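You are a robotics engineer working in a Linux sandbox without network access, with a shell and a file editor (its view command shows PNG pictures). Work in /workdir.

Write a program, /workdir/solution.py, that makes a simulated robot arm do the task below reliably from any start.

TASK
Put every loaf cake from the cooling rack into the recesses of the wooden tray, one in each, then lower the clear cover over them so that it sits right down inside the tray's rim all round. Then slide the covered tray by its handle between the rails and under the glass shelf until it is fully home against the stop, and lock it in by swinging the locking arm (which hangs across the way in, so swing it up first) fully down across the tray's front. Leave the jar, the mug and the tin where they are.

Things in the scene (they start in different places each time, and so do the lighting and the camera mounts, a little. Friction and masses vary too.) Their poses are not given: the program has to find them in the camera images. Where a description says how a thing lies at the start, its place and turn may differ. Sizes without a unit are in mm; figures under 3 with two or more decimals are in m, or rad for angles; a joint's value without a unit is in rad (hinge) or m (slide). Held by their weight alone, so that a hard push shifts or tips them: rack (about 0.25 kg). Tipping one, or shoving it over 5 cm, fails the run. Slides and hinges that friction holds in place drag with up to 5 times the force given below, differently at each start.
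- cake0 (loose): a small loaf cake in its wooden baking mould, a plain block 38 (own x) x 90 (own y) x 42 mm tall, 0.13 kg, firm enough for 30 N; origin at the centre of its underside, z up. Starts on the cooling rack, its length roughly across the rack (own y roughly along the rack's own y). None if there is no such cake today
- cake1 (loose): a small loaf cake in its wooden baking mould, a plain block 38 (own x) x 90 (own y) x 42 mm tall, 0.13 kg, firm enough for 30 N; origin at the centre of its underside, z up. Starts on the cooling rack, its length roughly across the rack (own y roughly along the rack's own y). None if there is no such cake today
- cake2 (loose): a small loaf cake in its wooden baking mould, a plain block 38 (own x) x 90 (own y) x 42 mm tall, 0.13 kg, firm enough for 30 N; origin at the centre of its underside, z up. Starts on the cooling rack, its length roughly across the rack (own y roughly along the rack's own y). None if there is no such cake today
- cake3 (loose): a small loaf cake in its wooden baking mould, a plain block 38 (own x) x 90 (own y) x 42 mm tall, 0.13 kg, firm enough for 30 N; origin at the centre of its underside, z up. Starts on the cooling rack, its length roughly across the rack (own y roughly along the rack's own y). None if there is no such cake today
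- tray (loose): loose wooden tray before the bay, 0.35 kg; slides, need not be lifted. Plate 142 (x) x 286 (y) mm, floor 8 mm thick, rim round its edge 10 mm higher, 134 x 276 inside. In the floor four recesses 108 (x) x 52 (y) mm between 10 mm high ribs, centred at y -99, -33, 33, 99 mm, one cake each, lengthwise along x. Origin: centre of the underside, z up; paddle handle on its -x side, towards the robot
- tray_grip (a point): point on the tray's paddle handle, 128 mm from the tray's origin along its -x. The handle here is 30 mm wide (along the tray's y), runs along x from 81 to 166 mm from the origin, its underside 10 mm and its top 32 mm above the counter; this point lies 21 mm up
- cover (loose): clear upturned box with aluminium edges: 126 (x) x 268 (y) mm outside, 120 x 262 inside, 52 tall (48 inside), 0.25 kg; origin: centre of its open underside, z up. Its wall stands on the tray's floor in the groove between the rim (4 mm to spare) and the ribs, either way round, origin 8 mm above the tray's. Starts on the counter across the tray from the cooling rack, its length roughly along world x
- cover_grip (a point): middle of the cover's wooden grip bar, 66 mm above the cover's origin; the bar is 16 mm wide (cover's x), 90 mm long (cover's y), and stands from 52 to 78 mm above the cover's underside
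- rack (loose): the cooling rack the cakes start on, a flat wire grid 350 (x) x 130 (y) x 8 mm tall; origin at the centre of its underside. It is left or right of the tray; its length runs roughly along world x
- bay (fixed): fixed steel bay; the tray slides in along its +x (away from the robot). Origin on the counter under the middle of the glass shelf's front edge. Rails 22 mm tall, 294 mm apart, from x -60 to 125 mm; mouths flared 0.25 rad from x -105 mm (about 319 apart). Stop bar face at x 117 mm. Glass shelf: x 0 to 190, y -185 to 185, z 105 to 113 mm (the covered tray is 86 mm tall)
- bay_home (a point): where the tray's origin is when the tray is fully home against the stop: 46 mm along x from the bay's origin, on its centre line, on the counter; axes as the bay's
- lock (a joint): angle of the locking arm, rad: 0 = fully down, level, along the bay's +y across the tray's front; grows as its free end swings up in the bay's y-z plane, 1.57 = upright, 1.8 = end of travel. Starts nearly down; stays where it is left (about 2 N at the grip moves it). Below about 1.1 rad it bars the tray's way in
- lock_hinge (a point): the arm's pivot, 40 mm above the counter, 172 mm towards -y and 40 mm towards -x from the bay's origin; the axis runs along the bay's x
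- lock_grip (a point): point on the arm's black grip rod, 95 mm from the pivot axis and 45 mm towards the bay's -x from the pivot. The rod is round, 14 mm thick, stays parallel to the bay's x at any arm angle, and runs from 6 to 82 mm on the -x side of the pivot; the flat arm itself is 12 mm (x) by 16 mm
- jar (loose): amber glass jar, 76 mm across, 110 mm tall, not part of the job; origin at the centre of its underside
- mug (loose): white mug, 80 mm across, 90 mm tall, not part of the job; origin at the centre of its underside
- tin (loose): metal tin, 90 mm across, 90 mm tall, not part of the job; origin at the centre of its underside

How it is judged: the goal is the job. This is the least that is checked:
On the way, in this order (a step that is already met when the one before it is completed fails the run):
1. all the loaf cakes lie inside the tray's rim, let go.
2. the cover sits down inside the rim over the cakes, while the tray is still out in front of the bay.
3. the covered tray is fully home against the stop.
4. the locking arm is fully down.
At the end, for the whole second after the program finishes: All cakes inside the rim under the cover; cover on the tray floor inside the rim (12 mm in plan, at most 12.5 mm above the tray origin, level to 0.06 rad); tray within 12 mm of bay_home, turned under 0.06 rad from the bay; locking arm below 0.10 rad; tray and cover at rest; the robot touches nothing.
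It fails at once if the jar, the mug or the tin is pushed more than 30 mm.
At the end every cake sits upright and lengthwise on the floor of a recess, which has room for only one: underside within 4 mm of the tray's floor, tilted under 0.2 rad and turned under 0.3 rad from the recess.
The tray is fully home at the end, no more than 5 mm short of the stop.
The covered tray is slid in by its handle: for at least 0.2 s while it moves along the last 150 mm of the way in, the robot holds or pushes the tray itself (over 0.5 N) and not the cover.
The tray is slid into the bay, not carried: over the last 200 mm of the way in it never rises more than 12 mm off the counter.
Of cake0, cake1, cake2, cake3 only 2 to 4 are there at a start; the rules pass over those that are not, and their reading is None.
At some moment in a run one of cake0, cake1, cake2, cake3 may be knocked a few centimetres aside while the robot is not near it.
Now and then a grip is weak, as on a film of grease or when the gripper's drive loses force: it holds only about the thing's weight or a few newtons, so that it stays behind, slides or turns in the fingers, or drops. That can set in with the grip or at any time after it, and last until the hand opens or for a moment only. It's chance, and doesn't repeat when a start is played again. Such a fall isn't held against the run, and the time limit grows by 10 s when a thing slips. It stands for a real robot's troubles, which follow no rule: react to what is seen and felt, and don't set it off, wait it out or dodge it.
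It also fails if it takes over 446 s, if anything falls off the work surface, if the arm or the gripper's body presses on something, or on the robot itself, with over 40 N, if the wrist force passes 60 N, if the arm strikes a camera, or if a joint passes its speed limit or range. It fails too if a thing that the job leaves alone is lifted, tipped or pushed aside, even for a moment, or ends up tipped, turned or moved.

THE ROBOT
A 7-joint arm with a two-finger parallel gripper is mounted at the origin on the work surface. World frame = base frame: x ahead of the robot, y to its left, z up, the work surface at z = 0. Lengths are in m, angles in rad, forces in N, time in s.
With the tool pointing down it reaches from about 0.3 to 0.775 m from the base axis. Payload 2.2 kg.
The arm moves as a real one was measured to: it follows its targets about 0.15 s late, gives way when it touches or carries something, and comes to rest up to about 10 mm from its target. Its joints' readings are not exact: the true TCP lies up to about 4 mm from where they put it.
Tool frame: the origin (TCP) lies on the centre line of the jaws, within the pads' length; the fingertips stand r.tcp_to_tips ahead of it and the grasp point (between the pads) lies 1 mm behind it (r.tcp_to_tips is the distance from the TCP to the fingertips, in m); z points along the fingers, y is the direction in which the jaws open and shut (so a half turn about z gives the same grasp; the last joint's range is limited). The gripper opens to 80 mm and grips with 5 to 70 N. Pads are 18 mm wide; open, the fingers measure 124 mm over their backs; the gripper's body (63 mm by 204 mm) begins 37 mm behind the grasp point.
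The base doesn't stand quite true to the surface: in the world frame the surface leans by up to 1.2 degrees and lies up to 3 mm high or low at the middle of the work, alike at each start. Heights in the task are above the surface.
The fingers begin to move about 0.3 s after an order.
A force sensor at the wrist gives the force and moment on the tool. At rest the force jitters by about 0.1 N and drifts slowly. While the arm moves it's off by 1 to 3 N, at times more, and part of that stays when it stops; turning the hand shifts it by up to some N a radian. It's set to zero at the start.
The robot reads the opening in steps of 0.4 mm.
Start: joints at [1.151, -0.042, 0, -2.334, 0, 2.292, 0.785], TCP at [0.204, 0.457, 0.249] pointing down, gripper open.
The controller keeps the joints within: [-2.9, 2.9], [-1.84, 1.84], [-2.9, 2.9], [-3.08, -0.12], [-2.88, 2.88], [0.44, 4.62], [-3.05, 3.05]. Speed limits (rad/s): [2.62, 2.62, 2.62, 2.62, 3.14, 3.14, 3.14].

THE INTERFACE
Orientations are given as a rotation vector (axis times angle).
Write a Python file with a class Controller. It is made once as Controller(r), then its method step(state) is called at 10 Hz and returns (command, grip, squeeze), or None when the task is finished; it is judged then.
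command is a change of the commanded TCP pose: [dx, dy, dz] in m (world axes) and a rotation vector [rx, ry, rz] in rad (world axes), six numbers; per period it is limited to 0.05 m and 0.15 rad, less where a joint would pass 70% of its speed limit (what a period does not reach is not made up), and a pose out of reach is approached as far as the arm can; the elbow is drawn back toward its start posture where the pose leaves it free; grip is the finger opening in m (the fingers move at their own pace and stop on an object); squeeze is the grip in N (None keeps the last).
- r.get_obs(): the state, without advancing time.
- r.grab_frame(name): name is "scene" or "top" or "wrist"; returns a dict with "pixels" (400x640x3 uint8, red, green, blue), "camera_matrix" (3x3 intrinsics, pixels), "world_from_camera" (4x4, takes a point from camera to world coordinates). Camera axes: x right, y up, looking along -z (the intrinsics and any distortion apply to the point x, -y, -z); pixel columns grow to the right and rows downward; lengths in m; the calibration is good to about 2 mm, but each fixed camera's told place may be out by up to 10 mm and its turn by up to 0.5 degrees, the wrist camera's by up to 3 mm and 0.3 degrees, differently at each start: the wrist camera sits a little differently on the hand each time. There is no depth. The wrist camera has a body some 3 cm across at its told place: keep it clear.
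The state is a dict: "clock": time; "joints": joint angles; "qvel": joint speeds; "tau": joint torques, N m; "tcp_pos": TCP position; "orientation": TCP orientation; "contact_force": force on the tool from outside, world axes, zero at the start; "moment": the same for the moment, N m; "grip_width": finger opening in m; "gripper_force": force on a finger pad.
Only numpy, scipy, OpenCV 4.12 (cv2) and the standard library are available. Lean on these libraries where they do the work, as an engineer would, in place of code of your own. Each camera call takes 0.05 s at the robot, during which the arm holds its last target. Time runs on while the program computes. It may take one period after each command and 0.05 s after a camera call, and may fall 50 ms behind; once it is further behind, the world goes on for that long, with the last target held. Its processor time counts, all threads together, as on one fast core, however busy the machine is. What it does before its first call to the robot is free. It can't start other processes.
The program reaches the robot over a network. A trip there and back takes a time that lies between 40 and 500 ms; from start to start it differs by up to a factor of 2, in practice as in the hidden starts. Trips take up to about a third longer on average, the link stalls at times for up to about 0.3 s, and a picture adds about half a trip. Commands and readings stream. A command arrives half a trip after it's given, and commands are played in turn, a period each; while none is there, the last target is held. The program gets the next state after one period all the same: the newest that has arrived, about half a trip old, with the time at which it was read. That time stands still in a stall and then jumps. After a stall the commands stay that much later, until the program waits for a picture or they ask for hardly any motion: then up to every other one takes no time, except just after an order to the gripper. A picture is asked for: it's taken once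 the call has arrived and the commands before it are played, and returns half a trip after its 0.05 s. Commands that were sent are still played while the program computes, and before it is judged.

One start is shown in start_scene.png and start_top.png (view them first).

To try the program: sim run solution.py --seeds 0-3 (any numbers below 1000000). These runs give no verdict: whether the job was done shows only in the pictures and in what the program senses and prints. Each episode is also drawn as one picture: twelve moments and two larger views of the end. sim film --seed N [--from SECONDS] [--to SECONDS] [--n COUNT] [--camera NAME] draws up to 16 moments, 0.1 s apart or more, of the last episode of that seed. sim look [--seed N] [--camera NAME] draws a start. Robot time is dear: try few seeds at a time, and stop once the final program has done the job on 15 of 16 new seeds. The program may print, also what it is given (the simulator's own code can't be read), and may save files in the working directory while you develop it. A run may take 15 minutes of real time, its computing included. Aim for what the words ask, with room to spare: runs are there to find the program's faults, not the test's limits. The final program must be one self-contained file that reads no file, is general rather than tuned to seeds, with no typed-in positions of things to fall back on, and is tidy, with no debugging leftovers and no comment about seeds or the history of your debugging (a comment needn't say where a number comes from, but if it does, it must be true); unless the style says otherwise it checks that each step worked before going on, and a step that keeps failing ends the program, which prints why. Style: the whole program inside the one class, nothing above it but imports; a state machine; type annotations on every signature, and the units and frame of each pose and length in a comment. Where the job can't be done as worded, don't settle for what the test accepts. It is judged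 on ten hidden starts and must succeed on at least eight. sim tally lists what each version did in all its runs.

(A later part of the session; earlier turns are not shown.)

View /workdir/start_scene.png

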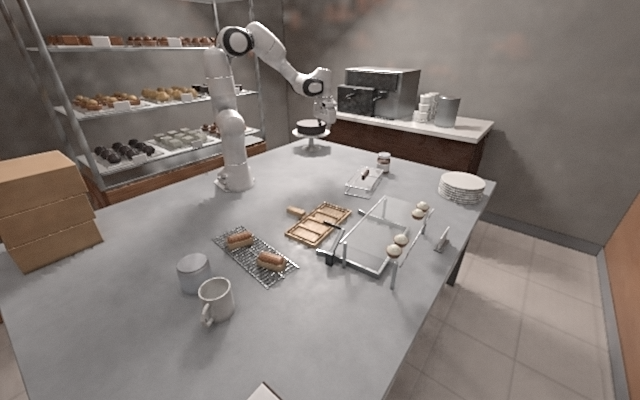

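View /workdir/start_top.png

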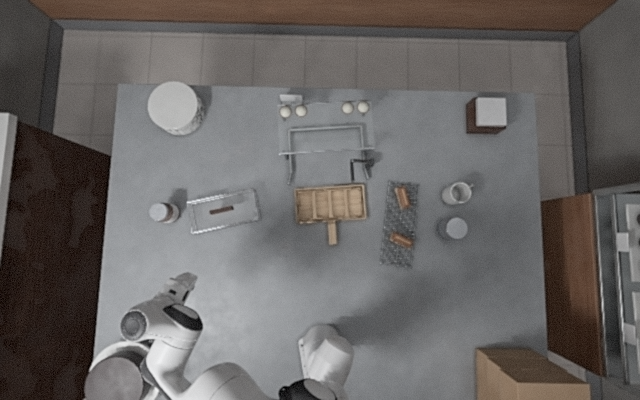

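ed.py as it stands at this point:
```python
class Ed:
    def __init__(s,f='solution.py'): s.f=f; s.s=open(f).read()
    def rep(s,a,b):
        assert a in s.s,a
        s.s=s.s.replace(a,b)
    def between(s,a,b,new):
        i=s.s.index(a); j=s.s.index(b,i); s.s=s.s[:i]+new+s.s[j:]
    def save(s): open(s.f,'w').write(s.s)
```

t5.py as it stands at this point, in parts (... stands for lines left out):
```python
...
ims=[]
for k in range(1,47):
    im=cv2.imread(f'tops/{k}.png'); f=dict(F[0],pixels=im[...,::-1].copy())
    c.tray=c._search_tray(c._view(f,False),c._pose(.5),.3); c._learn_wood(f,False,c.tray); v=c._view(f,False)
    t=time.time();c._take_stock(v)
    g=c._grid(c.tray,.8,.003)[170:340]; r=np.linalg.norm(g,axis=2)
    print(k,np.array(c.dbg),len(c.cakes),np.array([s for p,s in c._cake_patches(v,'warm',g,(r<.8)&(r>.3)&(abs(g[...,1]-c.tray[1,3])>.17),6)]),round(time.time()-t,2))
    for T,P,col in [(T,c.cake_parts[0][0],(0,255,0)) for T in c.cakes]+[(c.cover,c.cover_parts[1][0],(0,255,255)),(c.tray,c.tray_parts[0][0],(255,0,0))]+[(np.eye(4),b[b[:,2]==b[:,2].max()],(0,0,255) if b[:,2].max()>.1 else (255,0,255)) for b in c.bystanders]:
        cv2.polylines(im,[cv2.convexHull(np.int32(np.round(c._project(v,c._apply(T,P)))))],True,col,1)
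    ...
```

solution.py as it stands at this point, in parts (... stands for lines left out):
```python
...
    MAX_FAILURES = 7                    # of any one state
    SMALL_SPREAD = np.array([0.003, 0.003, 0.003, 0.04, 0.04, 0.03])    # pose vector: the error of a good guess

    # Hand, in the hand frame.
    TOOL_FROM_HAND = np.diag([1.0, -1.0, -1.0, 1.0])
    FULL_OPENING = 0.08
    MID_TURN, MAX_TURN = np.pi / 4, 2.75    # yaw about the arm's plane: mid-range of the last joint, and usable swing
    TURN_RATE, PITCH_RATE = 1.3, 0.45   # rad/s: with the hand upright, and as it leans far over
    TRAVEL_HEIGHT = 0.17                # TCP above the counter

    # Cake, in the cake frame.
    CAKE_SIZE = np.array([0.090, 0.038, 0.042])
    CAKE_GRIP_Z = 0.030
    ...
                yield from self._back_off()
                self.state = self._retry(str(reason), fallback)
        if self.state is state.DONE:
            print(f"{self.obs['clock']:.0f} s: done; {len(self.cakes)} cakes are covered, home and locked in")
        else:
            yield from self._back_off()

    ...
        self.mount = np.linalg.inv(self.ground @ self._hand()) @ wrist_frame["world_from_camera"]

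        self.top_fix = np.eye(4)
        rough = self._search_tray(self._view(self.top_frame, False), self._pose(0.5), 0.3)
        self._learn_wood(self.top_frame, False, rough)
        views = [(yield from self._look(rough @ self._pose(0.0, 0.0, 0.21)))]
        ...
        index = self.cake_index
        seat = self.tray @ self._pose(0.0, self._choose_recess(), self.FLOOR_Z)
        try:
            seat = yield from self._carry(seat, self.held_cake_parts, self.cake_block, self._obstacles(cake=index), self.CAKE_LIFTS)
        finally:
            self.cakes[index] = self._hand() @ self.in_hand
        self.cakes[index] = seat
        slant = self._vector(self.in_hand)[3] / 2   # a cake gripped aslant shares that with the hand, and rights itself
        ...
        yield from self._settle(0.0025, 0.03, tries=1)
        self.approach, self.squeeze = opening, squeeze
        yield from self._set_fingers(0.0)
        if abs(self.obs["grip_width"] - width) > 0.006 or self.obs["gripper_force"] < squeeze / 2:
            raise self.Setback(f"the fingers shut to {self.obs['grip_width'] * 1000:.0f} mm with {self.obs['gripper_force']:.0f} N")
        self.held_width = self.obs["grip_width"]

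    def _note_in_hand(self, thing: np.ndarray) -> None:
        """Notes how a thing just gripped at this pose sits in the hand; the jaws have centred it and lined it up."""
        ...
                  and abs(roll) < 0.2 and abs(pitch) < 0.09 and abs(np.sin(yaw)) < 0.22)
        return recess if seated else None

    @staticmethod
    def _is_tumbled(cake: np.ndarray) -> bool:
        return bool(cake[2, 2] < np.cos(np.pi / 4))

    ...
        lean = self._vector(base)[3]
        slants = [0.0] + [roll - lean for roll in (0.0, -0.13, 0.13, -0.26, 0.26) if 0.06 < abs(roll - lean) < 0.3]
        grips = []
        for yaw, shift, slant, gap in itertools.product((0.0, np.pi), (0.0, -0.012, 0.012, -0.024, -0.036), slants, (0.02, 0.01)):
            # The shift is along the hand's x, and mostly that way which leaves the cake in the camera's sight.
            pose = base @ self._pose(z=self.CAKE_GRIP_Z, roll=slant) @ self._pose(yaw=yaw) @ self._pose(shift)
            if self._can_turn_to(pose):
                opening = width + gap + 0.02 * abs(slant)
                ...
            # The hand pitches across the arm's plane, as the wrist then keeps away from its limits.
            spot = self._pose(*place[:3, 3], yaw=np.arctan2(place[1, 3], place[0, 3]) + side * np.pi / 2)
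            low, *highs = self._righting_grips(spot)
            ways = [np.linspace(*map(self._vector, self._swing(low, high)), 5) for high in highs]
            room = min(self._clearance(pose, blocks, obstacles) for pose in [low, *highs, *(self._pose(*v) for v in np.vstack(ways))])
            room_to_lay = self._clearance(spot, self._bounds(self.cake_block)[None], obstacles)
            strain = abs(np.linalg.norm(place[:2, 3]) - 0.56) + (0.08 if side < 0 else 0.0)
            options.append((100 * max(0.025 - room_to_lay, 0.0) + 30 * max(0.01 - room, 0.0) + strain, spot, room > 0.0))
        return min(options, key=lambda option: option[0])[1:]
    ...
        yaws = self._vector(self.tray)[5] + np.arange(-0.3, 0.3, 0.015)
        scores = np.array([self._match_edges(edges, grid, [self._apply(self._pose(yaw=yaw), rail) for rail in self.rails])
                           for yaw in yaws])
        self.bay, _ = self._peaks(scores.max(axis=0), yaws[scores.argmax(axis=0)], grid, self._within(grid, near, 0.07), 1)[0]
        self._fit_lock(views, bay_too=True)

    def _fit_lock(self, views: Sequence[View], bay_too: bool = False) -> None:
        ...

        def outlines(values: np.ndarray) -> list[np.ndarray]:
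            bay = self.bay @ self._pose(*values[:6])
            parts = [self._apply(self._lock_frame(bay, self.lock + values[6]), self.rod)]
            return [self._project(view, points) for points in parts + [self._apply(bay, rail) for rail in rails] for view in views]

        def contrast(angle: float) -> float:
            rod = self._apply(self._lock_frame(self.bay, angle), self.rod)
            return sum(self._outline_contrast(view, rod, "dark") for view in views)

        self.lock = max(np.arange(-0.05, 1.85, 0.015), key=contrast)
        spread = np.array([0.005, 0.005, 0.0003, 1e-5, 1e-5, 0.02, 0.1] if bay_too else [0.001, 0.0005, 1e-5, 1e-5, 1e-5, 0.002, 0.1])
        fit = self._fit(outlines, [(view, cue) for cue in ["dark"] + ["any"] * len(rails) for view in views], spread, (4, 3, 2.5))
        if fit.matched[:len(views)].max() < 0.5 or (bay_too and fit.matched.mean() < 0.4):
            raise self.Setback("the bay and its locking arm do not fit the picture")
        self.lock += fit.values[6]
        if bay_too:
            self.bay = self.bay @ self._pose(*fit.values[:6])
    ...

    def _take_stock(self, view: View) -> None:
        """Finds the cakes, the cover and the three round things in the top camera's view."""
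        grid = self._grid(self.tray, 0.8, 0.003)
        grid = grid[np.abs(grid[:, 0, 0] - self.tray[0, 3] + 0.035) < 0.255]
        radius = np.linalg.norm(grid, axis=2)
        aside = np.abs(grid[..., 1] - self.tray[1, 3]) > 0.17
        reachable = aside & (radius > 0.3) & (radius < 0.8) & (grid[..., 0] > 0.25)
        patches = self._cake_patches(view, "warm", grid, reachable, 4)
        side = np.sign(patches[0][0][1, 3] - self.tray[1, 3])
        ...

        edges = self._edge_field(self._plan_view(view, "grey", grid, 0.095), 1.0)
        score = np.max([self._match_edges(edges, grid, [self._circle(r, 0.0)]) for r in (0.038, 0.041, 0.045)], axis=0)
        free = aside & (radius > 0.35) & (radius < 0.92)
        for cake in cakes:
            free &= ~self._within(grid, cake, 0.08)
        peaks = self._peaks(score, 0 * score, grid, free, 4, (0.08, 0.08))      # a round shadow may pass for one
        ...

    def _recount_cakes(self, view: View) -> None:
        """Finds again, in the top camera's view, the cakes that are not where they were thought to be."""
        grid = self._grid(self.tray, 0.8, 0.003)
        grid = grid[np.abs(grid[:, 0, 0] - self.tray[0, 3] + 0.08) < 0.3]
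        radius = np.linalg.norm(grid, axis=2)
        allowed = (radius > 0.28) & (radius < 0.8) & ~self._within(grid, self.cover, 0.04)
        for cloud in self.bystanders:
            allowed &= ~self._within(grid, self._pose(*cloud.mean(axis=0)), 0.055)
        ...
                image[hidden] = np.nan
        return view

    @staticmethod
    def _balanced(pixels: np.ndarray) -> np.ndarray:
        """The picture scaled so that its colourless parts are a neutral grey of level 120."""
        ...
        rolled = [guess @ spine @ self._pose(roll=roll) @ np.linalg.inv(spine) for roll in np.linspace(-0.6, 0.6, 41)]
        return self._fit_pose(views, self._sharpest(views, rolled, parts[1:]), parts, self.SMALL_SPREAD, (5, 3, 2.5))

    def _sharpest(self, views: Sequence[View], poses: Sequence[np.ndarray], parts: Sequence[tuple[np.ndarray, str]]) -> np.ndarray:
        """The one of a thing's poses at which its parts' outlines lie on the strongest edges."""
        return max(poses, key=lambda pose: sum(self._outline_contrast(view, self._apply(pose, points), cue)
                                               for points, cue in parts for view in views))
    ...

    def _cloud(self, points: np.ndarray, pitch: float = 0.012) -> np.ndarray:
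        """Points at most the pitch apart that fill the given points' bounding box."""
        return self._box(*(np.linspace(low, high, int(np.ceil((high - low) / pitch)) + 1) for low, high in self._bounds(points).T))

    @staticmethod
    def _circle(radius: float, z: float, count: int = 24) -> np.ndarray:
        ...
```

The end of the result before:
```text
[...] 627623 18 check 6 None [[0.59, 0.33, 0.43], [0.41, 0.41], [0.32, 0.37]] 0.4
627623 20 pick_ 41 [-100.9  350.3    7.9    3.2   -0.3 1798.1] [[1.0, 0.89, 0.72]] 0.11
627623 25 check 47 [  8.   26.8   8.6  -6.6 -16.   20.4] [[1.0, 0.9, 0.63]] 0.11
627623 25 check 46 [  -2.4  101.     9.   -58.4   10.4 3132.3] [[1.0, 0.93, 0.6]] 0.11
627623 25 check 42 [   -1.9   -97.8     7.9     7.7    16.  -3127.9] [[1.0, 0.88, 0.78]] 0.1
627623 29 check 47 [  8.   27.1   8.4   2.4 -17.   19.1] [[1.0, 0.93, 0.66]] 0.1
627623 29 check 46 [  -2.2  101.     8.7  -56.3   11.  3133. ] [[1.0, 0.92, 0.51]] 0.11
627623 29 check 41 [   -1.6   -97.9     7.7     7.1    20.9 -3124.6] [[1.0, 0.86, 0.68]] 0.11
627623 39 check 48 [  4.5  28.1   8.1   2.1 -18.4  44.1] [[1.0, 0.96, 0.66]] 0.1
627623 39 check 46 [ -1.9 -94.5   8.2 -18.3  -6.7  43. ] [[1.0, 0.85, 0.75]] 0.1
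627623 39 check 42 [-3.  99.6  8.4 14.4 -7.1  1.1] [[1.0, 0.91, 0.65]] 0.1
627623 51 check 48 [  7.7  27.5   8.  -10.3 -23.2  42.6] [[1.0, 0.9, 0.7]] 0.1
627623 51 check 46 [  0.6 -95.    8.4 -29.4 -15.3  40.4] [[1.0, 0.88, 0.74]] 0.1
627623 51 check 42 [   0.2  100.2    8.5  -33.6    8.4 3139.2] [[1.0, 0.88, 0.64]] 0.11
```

```bash
cd /workdir && sed -i 's/np.array(c.dbg),//' t5.py && python3 t5.py | cut -c1-80; awk 'length>130{print FILENAME": "FNR": "length}' solution.py; python3 -m pyflakes solution.py 2>/dev/null; wc -l solution.py
```

View /workdir/m2.png

```text
1 4 [29.3 29.2 28.6 27.5  6.7  4. ] 0.73
2 3 [31.2 30.4 29.9  6.4  3.2  3.1] 0.71
3 4 [32.8 32.8 32.4 32.3  9.2  5.1] 0.68
4 2 [32.3 26.6 10.1  4.9  3.4  3.2] 0.69
5 2 [32.8 32.5  8.2  5.2  4.7  4.2] 0.69
6 3 [32.1 31.4 30.3  8.6  5.7  4.2] 0.72
7 4 [30.2 29.4 28.6 28.2  9.2  5.4] 0.71
8 4 [41.8 41.7 41.7 41.1 10.6  5.2] 0.74
9 4 [32.5 31.9 31.7 31.2  8.7  4.9] 0.73
10 3 [30.2 25.  21.3  6.4  4.6  3.7] 0.72
11 2 [27.  26.7  9.7  8.8  4.4  4.2] 0.7
12 4 [30.9 29.5 28.8 28.5  6.1  4.9] 0.7
13 2 [32.  28.4  9.   5.7  3.8  3.2] 0.69
14 4 [30.  29.5 29.4 29.   6.4  4.4] 0.7
15 4 [26.4 26.2 26.  25.7  6.1  3.3] 0.71
16 3 [30.7 29.6 29.2  8.7  7.   3.1] 0.73
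17 2 [28.8 28.7  7.9  4.4  3.7  3.3] 0.71
18 4 [35.2 34.3 30.6 26.9  8.7  8.5] 0.7
19 4 [28.  27.9 27.4 26.7  7.   6.6] 0.71
20 4 [32.6 31.3 28.4 28.2  7.3  3.3] 0.71
21 4 [33.8 32.9 32.7 32.7  6.8  4.2] 0.7
22 2 [32.7 28.1  8.4  4.5  4.   3.4] 0.69
23 4 [30.9 30.8 30.3 29.6  7.3  6.7] 0.65
24 2 [33.6 29.3  6.9  4.   3.9  3.9] 0.66
25 4 [30.8 29.6 29.3 28.8  6.8  6.5] 0.65
26 4 [33.5 29.  24.7 23.9  6.6  6. ] 0.69
27 4 [35.5 34.8 34.1 33.4 10.9  6.6] 0.7
28 2 [32.9 32.5  9.   8.   4.   3.8] 0.68
29 3 [31.4 30.5 30.3  6.5  4.   3.8] 0.68
30 3 [31.6 30.2 29.6  8.6  6.   4.3] 0.69
31 3 [32.6 31.8 29.8  9.7  8.3  5.2] 0.68
32 2 [32.5 30.9  5.7  4.4  4.   3.3] 0.69
33 2 [32.7 31.   7.8  4.3  3.6  3.4] 0.71
34 2 [26.9 24.7  6.1  5.2  3.8  2.9] 0.7
35 4 [32.2 32.  31.  30.9  8.1  5.2] 0.69
36 2 [33.5 29.2 10.1  3.6  3.6  3.5] 0.7
37 2 [40.1 39.3 12.7  4.7  4.4  4.4] 0.7
38 3 [27.  26.6 25.2  7.5  6.5  3.4] 0.7
39 4 [33.1 32.9 31.9 31.9  8.   4.2] 0.7
40 4 [32.3 32.1 31.5 30.9  7.7  5.3] 0.69
41 4 [28.9 28.2 27.4 26.7  7.9  5. ] 0.7
42 2 [30.7 29.1  6.5  4.2  4.1  3.5] 0.7
43 3 [30.7 27.9 23.3  6.7  5.5  4.8] 0.71
44 2 [35.4 34.9  9.5  4.4  3.8  3.7] 0.71
45 3 [32.1 27.  24.8  7.4  3.9  3.8] 0.71
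46 3 [34.2 33.3 32.3  6.4  5.9  4.4] 0.71
solution.py: 312: 132
solution.py: 476: 132
solution.py: 743: 134
solution.py: 863: 131
solution.py: 870: 134
solution.py: 1143: 131
solution.py: 1298: 131
1338 solution.py
```

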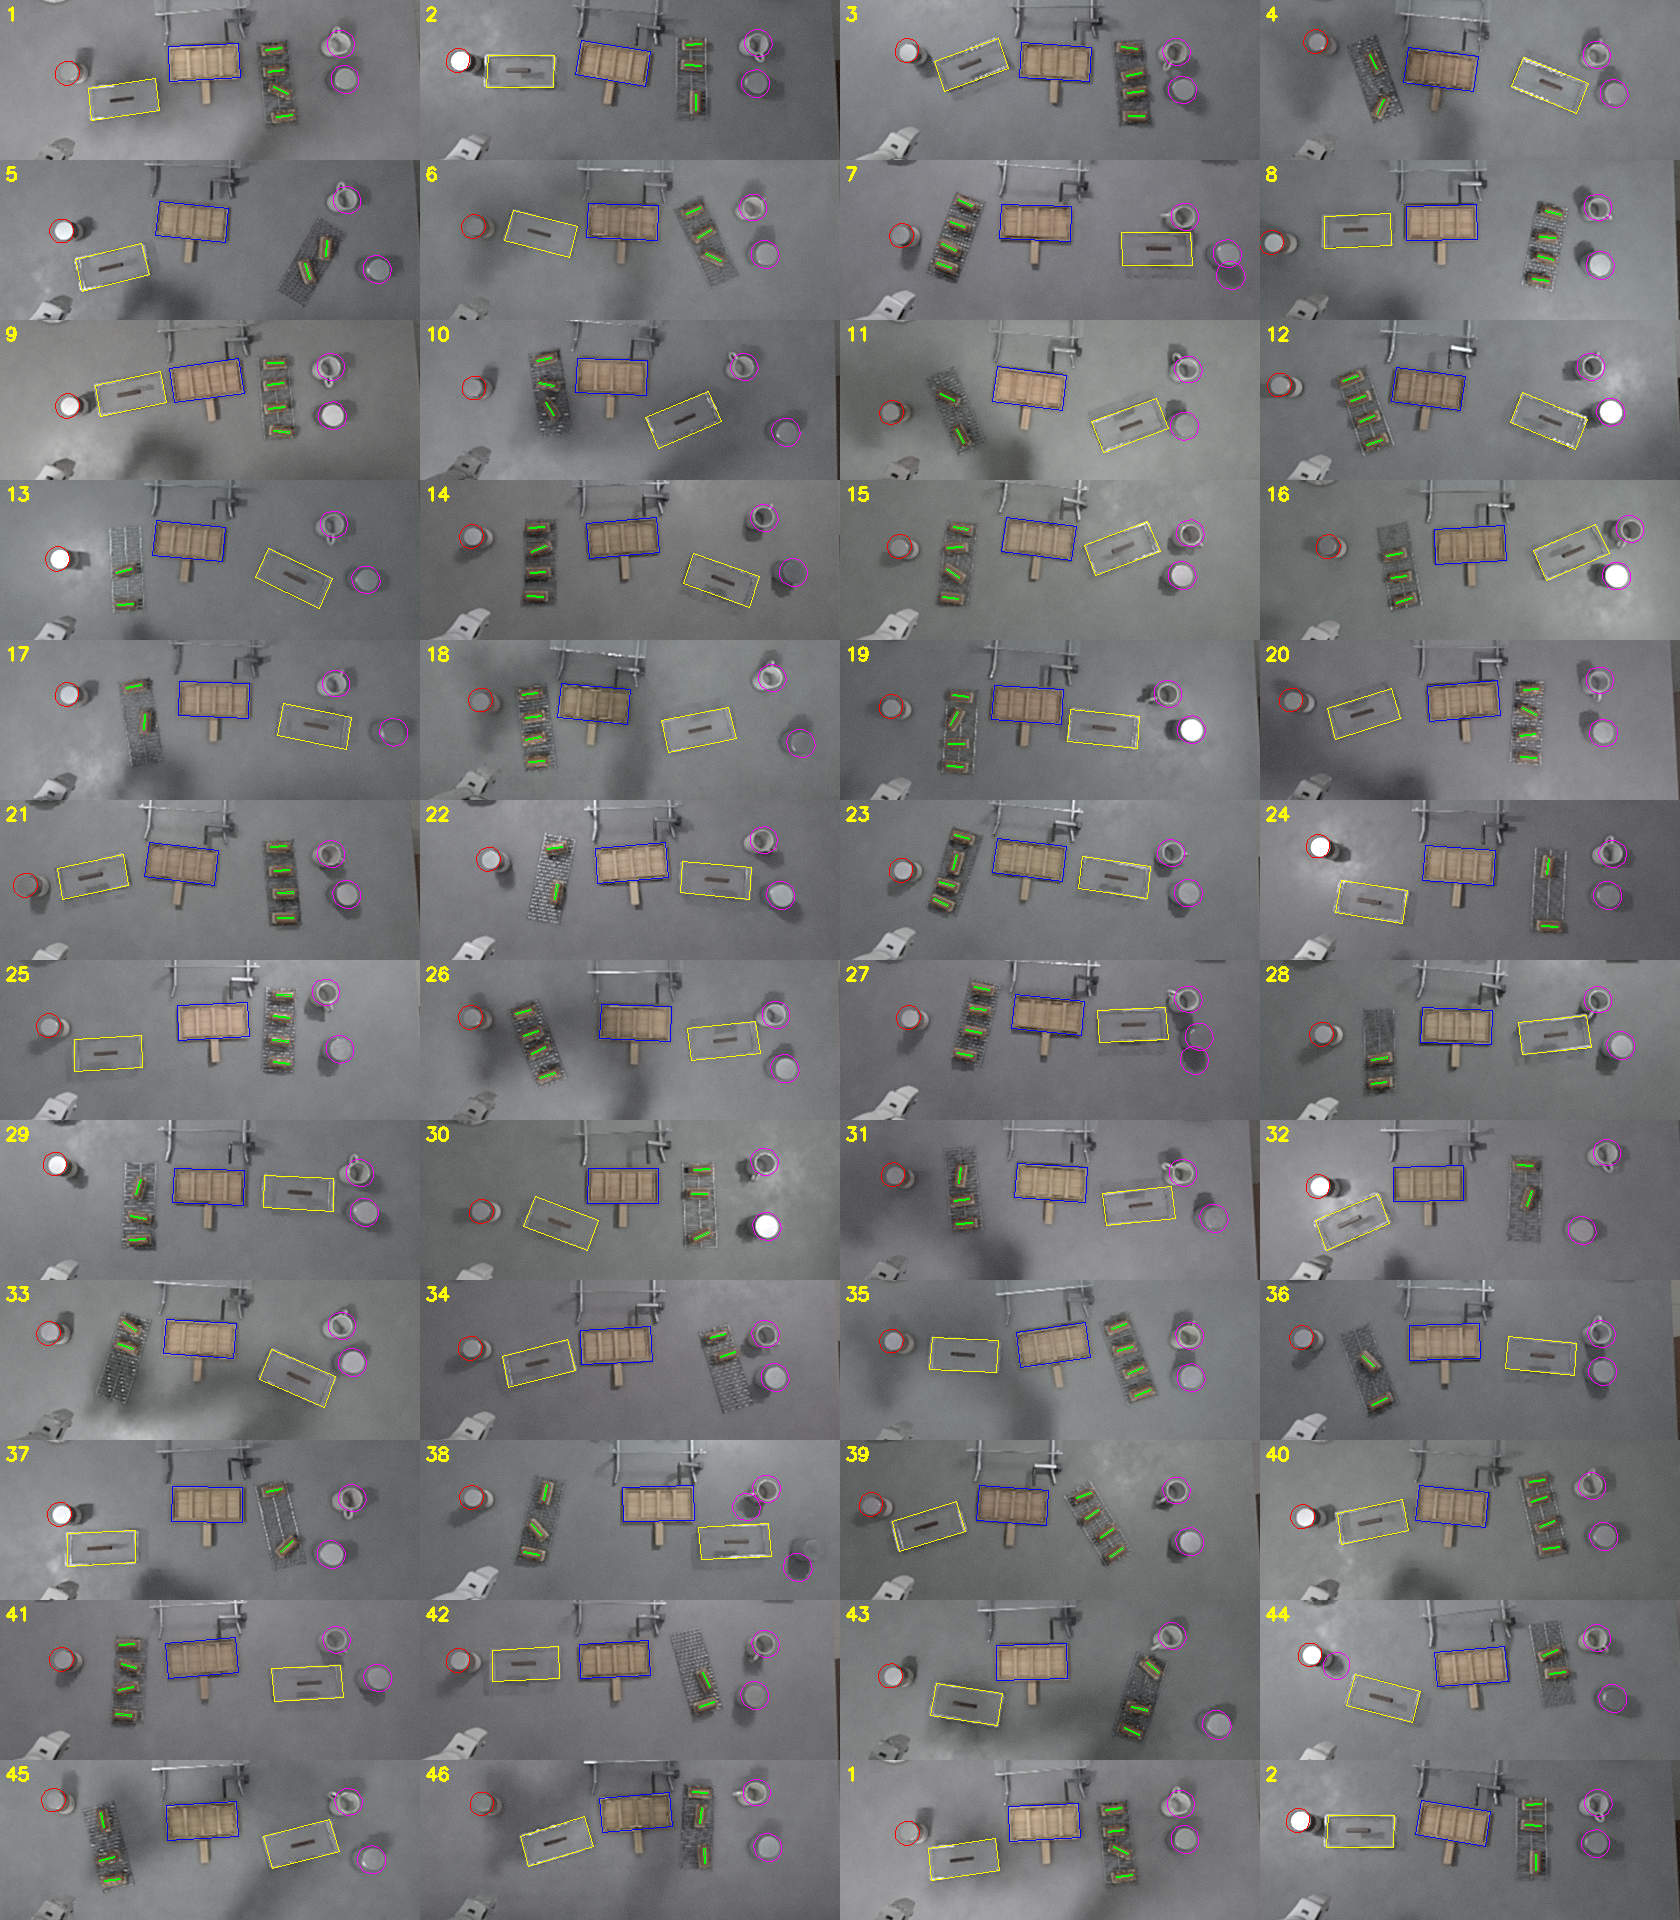

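```bash
cd /workdir && cat > e7.py <<'E'
from ed import Ed
e=Ed()
e.rep('''    TRAVEL_HEIGHT = 0.17                # TCP above the counter
''','''    TRAVEL_HEIGHT = 0.17                # TCP above the counter
    REACH = (0.28, 0.80)                # of the TCP from the base's axis; things are searched for within it
''')
e.rep('''    # Hand, in the hand frame.''','''    # Arm and hand; sizes in the hand frame.''')
e.rep("self._pose(0.5), 0.3)","self._pose(np.mean(self.REACH)), 0.26)")
e.rep('''        grid = self._grid(self.tray, 0.8, 0.003)
        grid = grid[np.abs(grid[:, 0, 0] - self.tray[0, 3] + 0.035) < 0.255]
        radius = np.linalg.norm(grid, axis=2)
        aside = np.abs(grid[..., 1] - self.tray[1, 3]) > 0.17
        reachable = aside & (radius > 0.3) & (radius < 0.8) & (grid[..., 0] > 0.25)
''','''        grid, reachable = self._counter_grid()
        aside = np.abs(grid[..., 1] - self.tray[1, 3]) > 0.17
        reachable &= aside
''')
e.rep('''        free = aside & (radius > 0.35) & (radius < 0.92)
''','''        free = aside & self._within(grid, np.eye(4), self.REACH[1] + 0.12)     # as far as the hand's body gets
''')
e.rep('''        grid = self._grid(self.tray, 0.8, 0.003)
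        grid = grid[np.abs(grid[:, 0, 0] - self.tray[0, 3] + 0.08) < 0.3]
        radius = np.linalg.norm(grid, axis=2)
        allowed = (radius > 0.28) & (radius < 0.8) & ~self._within(grid, self.cover, 0.04)
''','''        grid, reachable = self._counter_grid()
        allowed = reachable & ~self._within(grid, self.cover, 0.04)
''')
e.rep('''    @staticmethod
    def _within(''','''    def _counter_grid(self) -> tuple[np.ndarray, np.ndarray]:
        """A grid over the counter ahead of the robot, and which of its places the hand can reach."""
        grid = self._grid(np.eye(4), self.REACH[1] + 0.05, 0.003)
        grid = grid[(grid[:, 0, 0] > 0.23) & (grid[:, 0, 0] < self.REACH[1])]
        radius = np.linalg.norm(grid, axis=2)
        return grid, (radius > self.REACH[0]) & (radius < self.REACH[1])

    @staticmethod
    def _within(''')
e.rep('''            print(f"{self.obs['clock']:.0f} s: done; {len(self.cakes)} cakes are covered, home and locked in")
''','''            gap = self.HOME_X - (np.linalg.inv(self.bay) @ self.tray)[0, 3]
            print(f"{self.obs['clock']:.0f} s: done; {len(self.cakes)} cakes covered, tray {gap * 1000:.1f} mm from the stop, "
                  f"locking arm at {self.lock:.2f} rad")
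''')
e.rep('''            seat = yield from self._carry(seat, self.held_cake_parts, self.cake_block, self._obstacles(cake=index), self.CAKE_LIFTS)
''','''            seat = yield from self._carry(seat, self.held_cake_parts, self.cake_block, self._obstacles(cake=index),
                                          self.CAKE_LIFTS)
''')
e.rep('''        if abs(self.obs["grip_width"] - width) > 0.006 or self.obs["gripper_force"] < squeeze / 2:
            raise self.Setback(f"the fingers shut to {self.obs['grip_width'] * 1000:.0f} mm with {self.obs['gripper_force']:.0f} N")
        self.held_width = self.obs["grip_width"]
''','''        shut, force = self.obs["grip_width"], self.obs["gripper_force"]
        if abs(shut - width) > 0.006 or force < squeeze / 2:
            raise self.Setback(f"the fingers shut to {shut * 1000:.0f} mm with {force:.0f} N")
        self.held_width = shut
''')
e.rep('''            ways = [np.linspace(*map(self._vector, self._swing(low, high)), 5) for high in highs]
            room = min(self._clearance(pose, blocks, obstacles) for pose in [low, *highs, *(self._pose(*v) for v in np.vstack(ways))])
''','''            swept = [self._pose(*v) for high in highs for v in np.linspace(*map(self._vector, self._swing(low, high)), 5)]
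            room = min(self._clearance(pose, blocks, obstacles) for pose in [low, *highs, *swept])
''')
e.rep('''            strain = abs(np.linalg.norm(place[:2, 3]) - 0.56) +''','''            strain = abs(np.linalg.norm(place[:2, 3]) - np.mean(self.REACH)) +''')
e.rep('''        self.bay, _ = self._peaks(scores.max(axis=0), yaws[scores.argmax(axis=0)], grid, self._within(grid, near, 0.07), 1)[0]
''','''        allowed = self._within(grid, near, 0.07)
        self.bay, _ = self._peaks(scores.max(axis=0), yaws[scores.argmax(axis=0)], grid, allowed, 1)[0]
''')
e.rep('''            parts = [self._apply(self._lock_frame(bay, self.lock + values[6]), self.rod)]
            return [self._project(view, points) for points in parts + [self._apply(bay, rail) for rail in rails] for view in views]

        def contrast(angle: float) -> float:
            rod = self._apply(self._lock_frame(self.bay, angle), self.rod)
            return sum(self._outline_contrast(view, rod, "dark") for view in views)

        self.lock = max(np.arange(-0.05, 1.85, 0.015), key=contrast)
        spread = np.array([0.005, 0.005, 0.0003, 1e-5, 1e-5, 0.02, 0.1] if bay_too else [0.001, 0.0005, 1e-5, 1e-5, 1e-5, 0.002, 0.1])
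        fit = self._fit(outlines, [(view, cue) for cue in ["dark"] + ["any"] * len(rails) for view in views], spread, (4, 3, 2.5))
''','''            parts = [self._apply(self._lock_frame(bay, self.lock + values[6]), self.rod)]
            parts += [self._apply(bay, rail) for rail in rails]
            return [self._project(view, points) for points in parts for view in views]

        def contrast(angle: float) -> float:
            rod = self._apply(self._lock_frame(self.bay, angle), self.rod)
            return sum(self._outline_contrast(view, rod, "dark") for view in views)

        self.lock = max(np.arange(-0.05, 1.85, 0.015), key=contrast)
        bay_spread = (0.005, 0.005, 0.0003, 1e-5, 1e-5, 0.02) if bay_too else (0.001, 0.0005, 1e-5, 1e-5, 1e-5, 0.002)
        sources = [(view, cue) for cue in ["dark"] + ["any"] * len(rails) for view in views]
        fit = self._fit(outlines, sources, np.append(bay_spread, 0.1), (4, 3, 2.5))
''')
e.rep('''    def _sharpest(self, views: Sequence[View], poses: Sequence[np.ndarray], parts: Sequence[tuple[np.ndarray, str]]) -> np.ndarray:''','''    def _sharpest(self, views: Sequence[View], poses: Sequence[np.ndarray],
                  parts: Sequence[tuple[np.ndarray, str]]) -> np.ndarray:''')
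e.rep('''        return self._box(*(np.linspace(low, high, int(np.ceil((high - low) / pitch)) + 1) for low, high in self._bounds(points).T))
''','''        axes = [np.linspace(low, high, int(np.ceil((high - low) / pitch)) + 1) for low, high in self._bounds(points).T]
        return self._box(*axes)
''')
e.rep('''        for yaw, shift, slant, gap in itertools.product((0.0, np.pi), (0.0, -0.012, 0.012, -0.024, -0.036), slants, (0.02, 0.01)):
            # The shift is along the hand's x, and mostly that way which leaves the cake in the camera's sight.
''','''        shifts = (0.0, -0.012, 0.012, -0.024, -0.036)   # along the hand's x; mostly the way that leaves the cake in sight
        for yaw, shift, slant, gap in itertools.product((0.0, np.pi), shifts, slants, (0.02, 0.01)):
''')
e.save()
E
python3 e7.py; sed -i 's/c._pose(.5),.3)/c._pose(.54),.26)/; s/g=c._grid(c.tray,.8,.003)\[170:340\]/g=c._counter_grid()[0]/' t5.py; python3 t5.py | awk '{printf "%s:%s ",$1,$2}'; awk 'length>126{print FNR": "length}' solution.py; sed -n 1,215p solution.py
```

View /workdir/m2.png

```text
1:4 2:3 3:4 4:2 5:2 6:3 7:4 8:4 9:4 10:3 11:2 12:4 13:2 14:4 15:4 16:3 17:2 18:4 19:4 20:4 21:4 22:2 23:4 24:2 25:4 26:4 27:4 28:2 29:3 30:3 31:3 32:2 33:2 34:2 35:4 36:2 37:2 38:3 39:4 40:4 41:4 42:2 43:3 44:2 45:3 46:3 185: 127
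454: 129
1019: 128
1147: 128
1204: 130
1261: 129
1264: 127
from __future__ import annotations

import itertools
from collections import Counter
from collections.abc import Callable, Generator, Sequence
from enum import Enum
from typing import Any, NamedTuple

import cv2
import numpy as np
from scipy.optimize import least_squares, linear_sum_assignment
from scipy.spatial.transform import Rotation


class Controller:
    """Loads the cakes into the tray, covers it, slides it into the bay and locks it in.

    Lengths are in m, angles in rad, forces in N and times in s unless a comment says otherwise.
    A pose is a 4x4 matrix, a pose vector is (x, y, z, roll, pitch, yaw). Both are in the counter
    frame unless a comment says otherwise. The frames are:
      counter  the world frame, leant and raised so that z = 0 is the work surface;
      hand     origin at the TCP, z from the fingers to the wrist, y along the jaws' travel;
      cake     origin at the centre of the underside, z up, x along its length;
      cover    origin at the centre of the underside, z up, x along its length;
      tray     origin at the centre of the underside, z up, handle towards -x;
      bay      origin on the counter under the shelf's front edge, z up, x along the way in.

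    Each state is a generator that yields one command a period and returns the next state.
    """

    class State(Enum):
        CALIBRATE = "find the tray and the bay"
        SURVEY = "survey the counter"
        PICK_CAKE = "pick up a cake"
        NUDGE_CAKE = "push a cake into the open"
        RETURN_CAKE = "put a tumbled cake back on the rack"
        RIGHT_CAKE = "turn a tumbled cake upright"
        PLACE_CAKE = "put a cake into a recess"
        CHECK_CAKES = "check the cakes"
        SWING_LOCK = "swing the locking arm"
        CHECK_LOCK = "check the locking arm"
        PICK_COVER = "pick up the cover"
        PLACE_COVER = "lower the cover into the tray"
        RETURN_COVER = "put the cover back on the counter"
        CHECK_COVER = "check the cover"
        SLIDE_TRAY = "slide the tray home"
        FIND_TRAY = "find the covered tray"
        CHECK_HOME = "check that the tray is home"
        DONE = "finish"
        GIVE_UP = "give up"

    class Setback(Exception):
        """A step did not work; the message says why."""

    class View(NamedTuple):
        intrinsics: np.ndarray          # 3x3, pixels
        camera: np.ndarray              # told pose of the camera, world frame
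        cues: dict[str, np.ndarray]     # images in grey levels, NaN where the fingers are
        on_wrist: bool

    class Fit(NamedTuple):
        values: np.ndarray              # the fitted parameters
        matched: np.ndarray             # per outline: share of its visible part that lies on an edge
        visible: np.ndarray             # per outline: share that is in the picture

    class Grip(NamedTuple):
        pose: np.ndarray                # of the hand
        opening: float
        cramped: bool                   # the hand would touch something else
        cost: float

    PERIOD = 0.1
    MAX_SHIFT, MAX_TWIST = 0.033, 0.135     # of the command in one period
    MAX_TRIM = np.array([0.014, 0.014, 0.014, 0.06, 0.06, 0.06])       # pose vector: the most that friction and sag explain
    MAX_FAILURES = 7                    # of any one state
    SMALL_SPREAD = np.array([0.003, 0.003, 0.003, 0.04, 0.04, 0.03])    # pose vector: the error of a good guess

    # Arm and hand; sizes in the hand frame.
    TOOL_FROM_HAND = np.diag([1.0, -1.0, -1.0, 1.0])
    FULL_OPENING = 0.08
    MID_TURN, MAX_TURN = np.pi / 4, 2.75    # yaw about the arm's plane: mid-range of the last joint, and usable swing
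    TURN_RATE, PITCH_RATE = 1.3, 0.45   # rad/s: with the hand upright, and as it leans far over
    TRAVEL_HEIGHT = 0.17                # TCP above the counter
    REACH = (0.28, 0.80)                # of the TCP from the base's axis; things are searched for within it

    # Cake, in the cake frame.
    CAKE_SIZE = np.array([0.090, 0.038, 0.042])
    CAKE_GRIP_Z = 0.030
    CAKE_GRIP_WIDTH = 0.040             # between its width and its height, as it may lie on its side
    CAKE_SQUEEZE = 20.0
    RACK_TOP = 0.008                    # above the counter
    CAKE_LIFTS = (0.032, 0.066, 0.11, 0.16)     # heights of its underside above the counter at which it may be carried

    # Tray, in the tray frame.
    FLOOR_Z, RIM_Z = 0.008, 0.018
    RECESS_Y = (-0.099, -0.033, 0.033, 0.099)
    HANDLE_GRIP = (-0.135, 0.0, 0.024)
    HANDLE_WIDTH = 0.030

    # Cover, in the cover frame.
    BAR_GRIP_Z = 0.067
    BAR_WIDTH = 0.016

    # Bay and locking arm, in the bay frame.
    HOME_X = 0.046
    LINE_UP_X = -0.195                  # tray origin, with the tray clear of the rails' mouths
    HINGE = (-0.040, -0.172, 0.040)
    LOCK_RADIUS = 0.095
    ROD_GRIP_X = -0.092
    ROD_WIDTH = 0.014
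    LOCK_UP, LOCK_CLEAR, LOCK_SHUT = 1.65, 1.3, 0.05    # angles: aimed for, accepted as up, accepted as down

    def __init__(self, r: Any) -> None:
        self.robot = r
        self.obs = r.get_obs()
        self._build_models()

        self.ground = np.eye(4)         # counter frame in the world frame
        self.mount = np.eye(4)          # told wrist camera in the hand frame
        self.mount_fix = np.eye(4)      # true wrist camera in the frame of the told one
        self.top_fix = np.eye(4)        # shift of the top camera, counter frame
        self.wood_hue: dict[bool, float] = {}   # the tray's (R-G)/(G-B), by whether the camera is the wrist's
        self.lag = 1.0                  # from a command to the reading that shows it carried out

        self.parked = self._hand()
        self.aim = self._vector(self.parked)    # pose vector that the hand should be at
        self.trim = np.zeros(6)                 # added to the aim, to make up for friction and sag
        self.sent = self.parked.copy()          # commanded hand pose, world frame
        self.last_moved = self.obs["clock"]     # when the command last changed
        self.opening, self.squeeze = self.FULL_OPENING, self.CAKE_SQUEEZE
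        self.approach: float | None = None      # opening with which the present grip was taken
        self.held_width: float | None = None    # opening while something is gripped
        self.in_hand: np.ndarray | None = None  # pose of the carried thing, hand frame

        self.top_frame: dict[str, Any] | None = None
        self.tray = self.bay = self.cover = self.cover_start = np.eye(4)
        self.cakes: list[np.ndarray] = []
        self.cake_index = 0             # the cake being moved
        self.rack_spots: list[np.ndarray] = []  # places on the rack, along the row that the cakes started in
        self.bystanders: list[np.ndarray] = []  # point clouds of the jar, the mug and the tin
        self.lock = 0.0                 # angle of the locking arm
        self.tray_home = False

        self.state = self.State.CALIBRATE
        self.failures: Counter = Counter()      # by state
        self.machine = self._run()

    def step(self, state: dict[str, Any]) -> tuple[np.ndarray, float, float] | None:
        self.obs = state
        command = next(self.machine, None)
        return None if command is None else (command, self.opening, self.squeeze)

    # ------------------------------------------------------------------ state machine

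    def _run(self) -> Generator[np.ndarray, None, None]:
        state = self.State
        table = {   # state: (its work, the state that follows a setback in it)
            state.CALIBRATE: (self._calibrate, state.CALIBRATE),
            state.SURVEY: (self._survey, state.SURVEY),
            state.PICK_CAKE: (self._pick_cake, state.PICK_CAKE),
            state.NUDGE_CAKE: (self._nudge_cake, state.PICK_CAKE),
            state.RETURN_CAKE: (self._return_cake, state.PICK_CAKE),
            state.RIGHT_CAKE: (self._right_cake, state.PICK_CAKE),
            state.PLACE_CAKE: (self._place_cake, state.CHECK_CAKES),
            state.CHECK_CAKES: (self._check_cakes, state.SURVEY),
            state.SWING_LOCK: (self._swing_lock, state.CHECK_LOCK),
            state.CHECK_LOCK: (self._check_lock, state.CHECK_LOCK),
            state.PICK_COVER: (self._pick_cover, state.PICK_COVER),
            state.PLACE_COVER: (self._place_cover, state.CHECK_COVER),
            state.RETURN_COVER: (self._return_cover, state.CHECK_COVER),
            state.CHECK_COVER: (self._check_cover, state.CHECK_COVER),
            state.SLIDE_TRAY: (self._slide_tray, state.FIND_TRAY),
            state.FIND_TRAY: (self._find_tray, state.FIND_TRAY),
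            state.CHECK_HOME: (self._check_home, state.FIND_TRAY),
        }
        while self.state in table:
            work, fallback = table[self.state]
            try:
                self.state = yield from work()
            except self.Setback as reason:
                yield from self._back_off()
                self.state = self._retry(str(reason), fallback)
        if self.state is state.DONE:
            gap = self.HOME_X - (np.linalg.inv(self.bay) @ self.tray)[0, 3]
            print(f"{self.obs['clock']:.0f} s: done; {len(self.cakes)} cakes covered, tray {gap * 1000:.1f} mm from the stop, "
                  f"locking arm at {self.lock:.2f} rad")
        else:
            yield from self._back_off()

    def _retry(self, reason: str, following: State) -> State:
        """Counts a failure of the present state; returns the state to go on with."""
        self.failures[self.state] += 1
        print(f"{self.obs['clock']:.0f} s: trouble trying to {self.state.value}: {reason}")
        if self.failures[self.state] < self.MAX_FAILURES:
            return following
        print(f"Giving up after {self.MAX_FAILURES} failures to {self.state.value}: {reason}")
        return self.State.GIVE_UP

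    def _calibrate(self) -> Generator[np.ndarray, None, State]:
        """Views the tray from two opposite sides, which tells the camera's mount and the counter's lean."""
        yield from self._travel(self.parked)
        started = self.robot.get_obs()["clock"]
        self.top_frame = self.robot.grab_frame("top")
        wrist_frame = self.robot.grab_frame("wrist")
        self.obs = self.robot.get_obs()
        self.lag = 0.4 + min((self.obs["clock"] - started) / 3, 0.7)    # two pictures take three trips
        self.mount = np.linalg.inv(self.ground @ self._hand()) @ wrist_frame["world_from_camera"]

        self.top_fix = np.eye(4)
        rough = self._search_tray(self._view(self.top_frame, False), self._pose(np.mean(self.REACH)), 0.26)
        self._learn_wood(self.top_frame, False, rough)
        views = [(yield from self._look(rough @ self._pose(0.0, 0.0, 0.21)))]
        self.tray = self._search_tray(views[0], rough, 0.06)
        self._fit_tray(views[:1], lean=0.01)
        self._learn_wood(self.robot.grab_frame("wrist"), True, self.tray)
```

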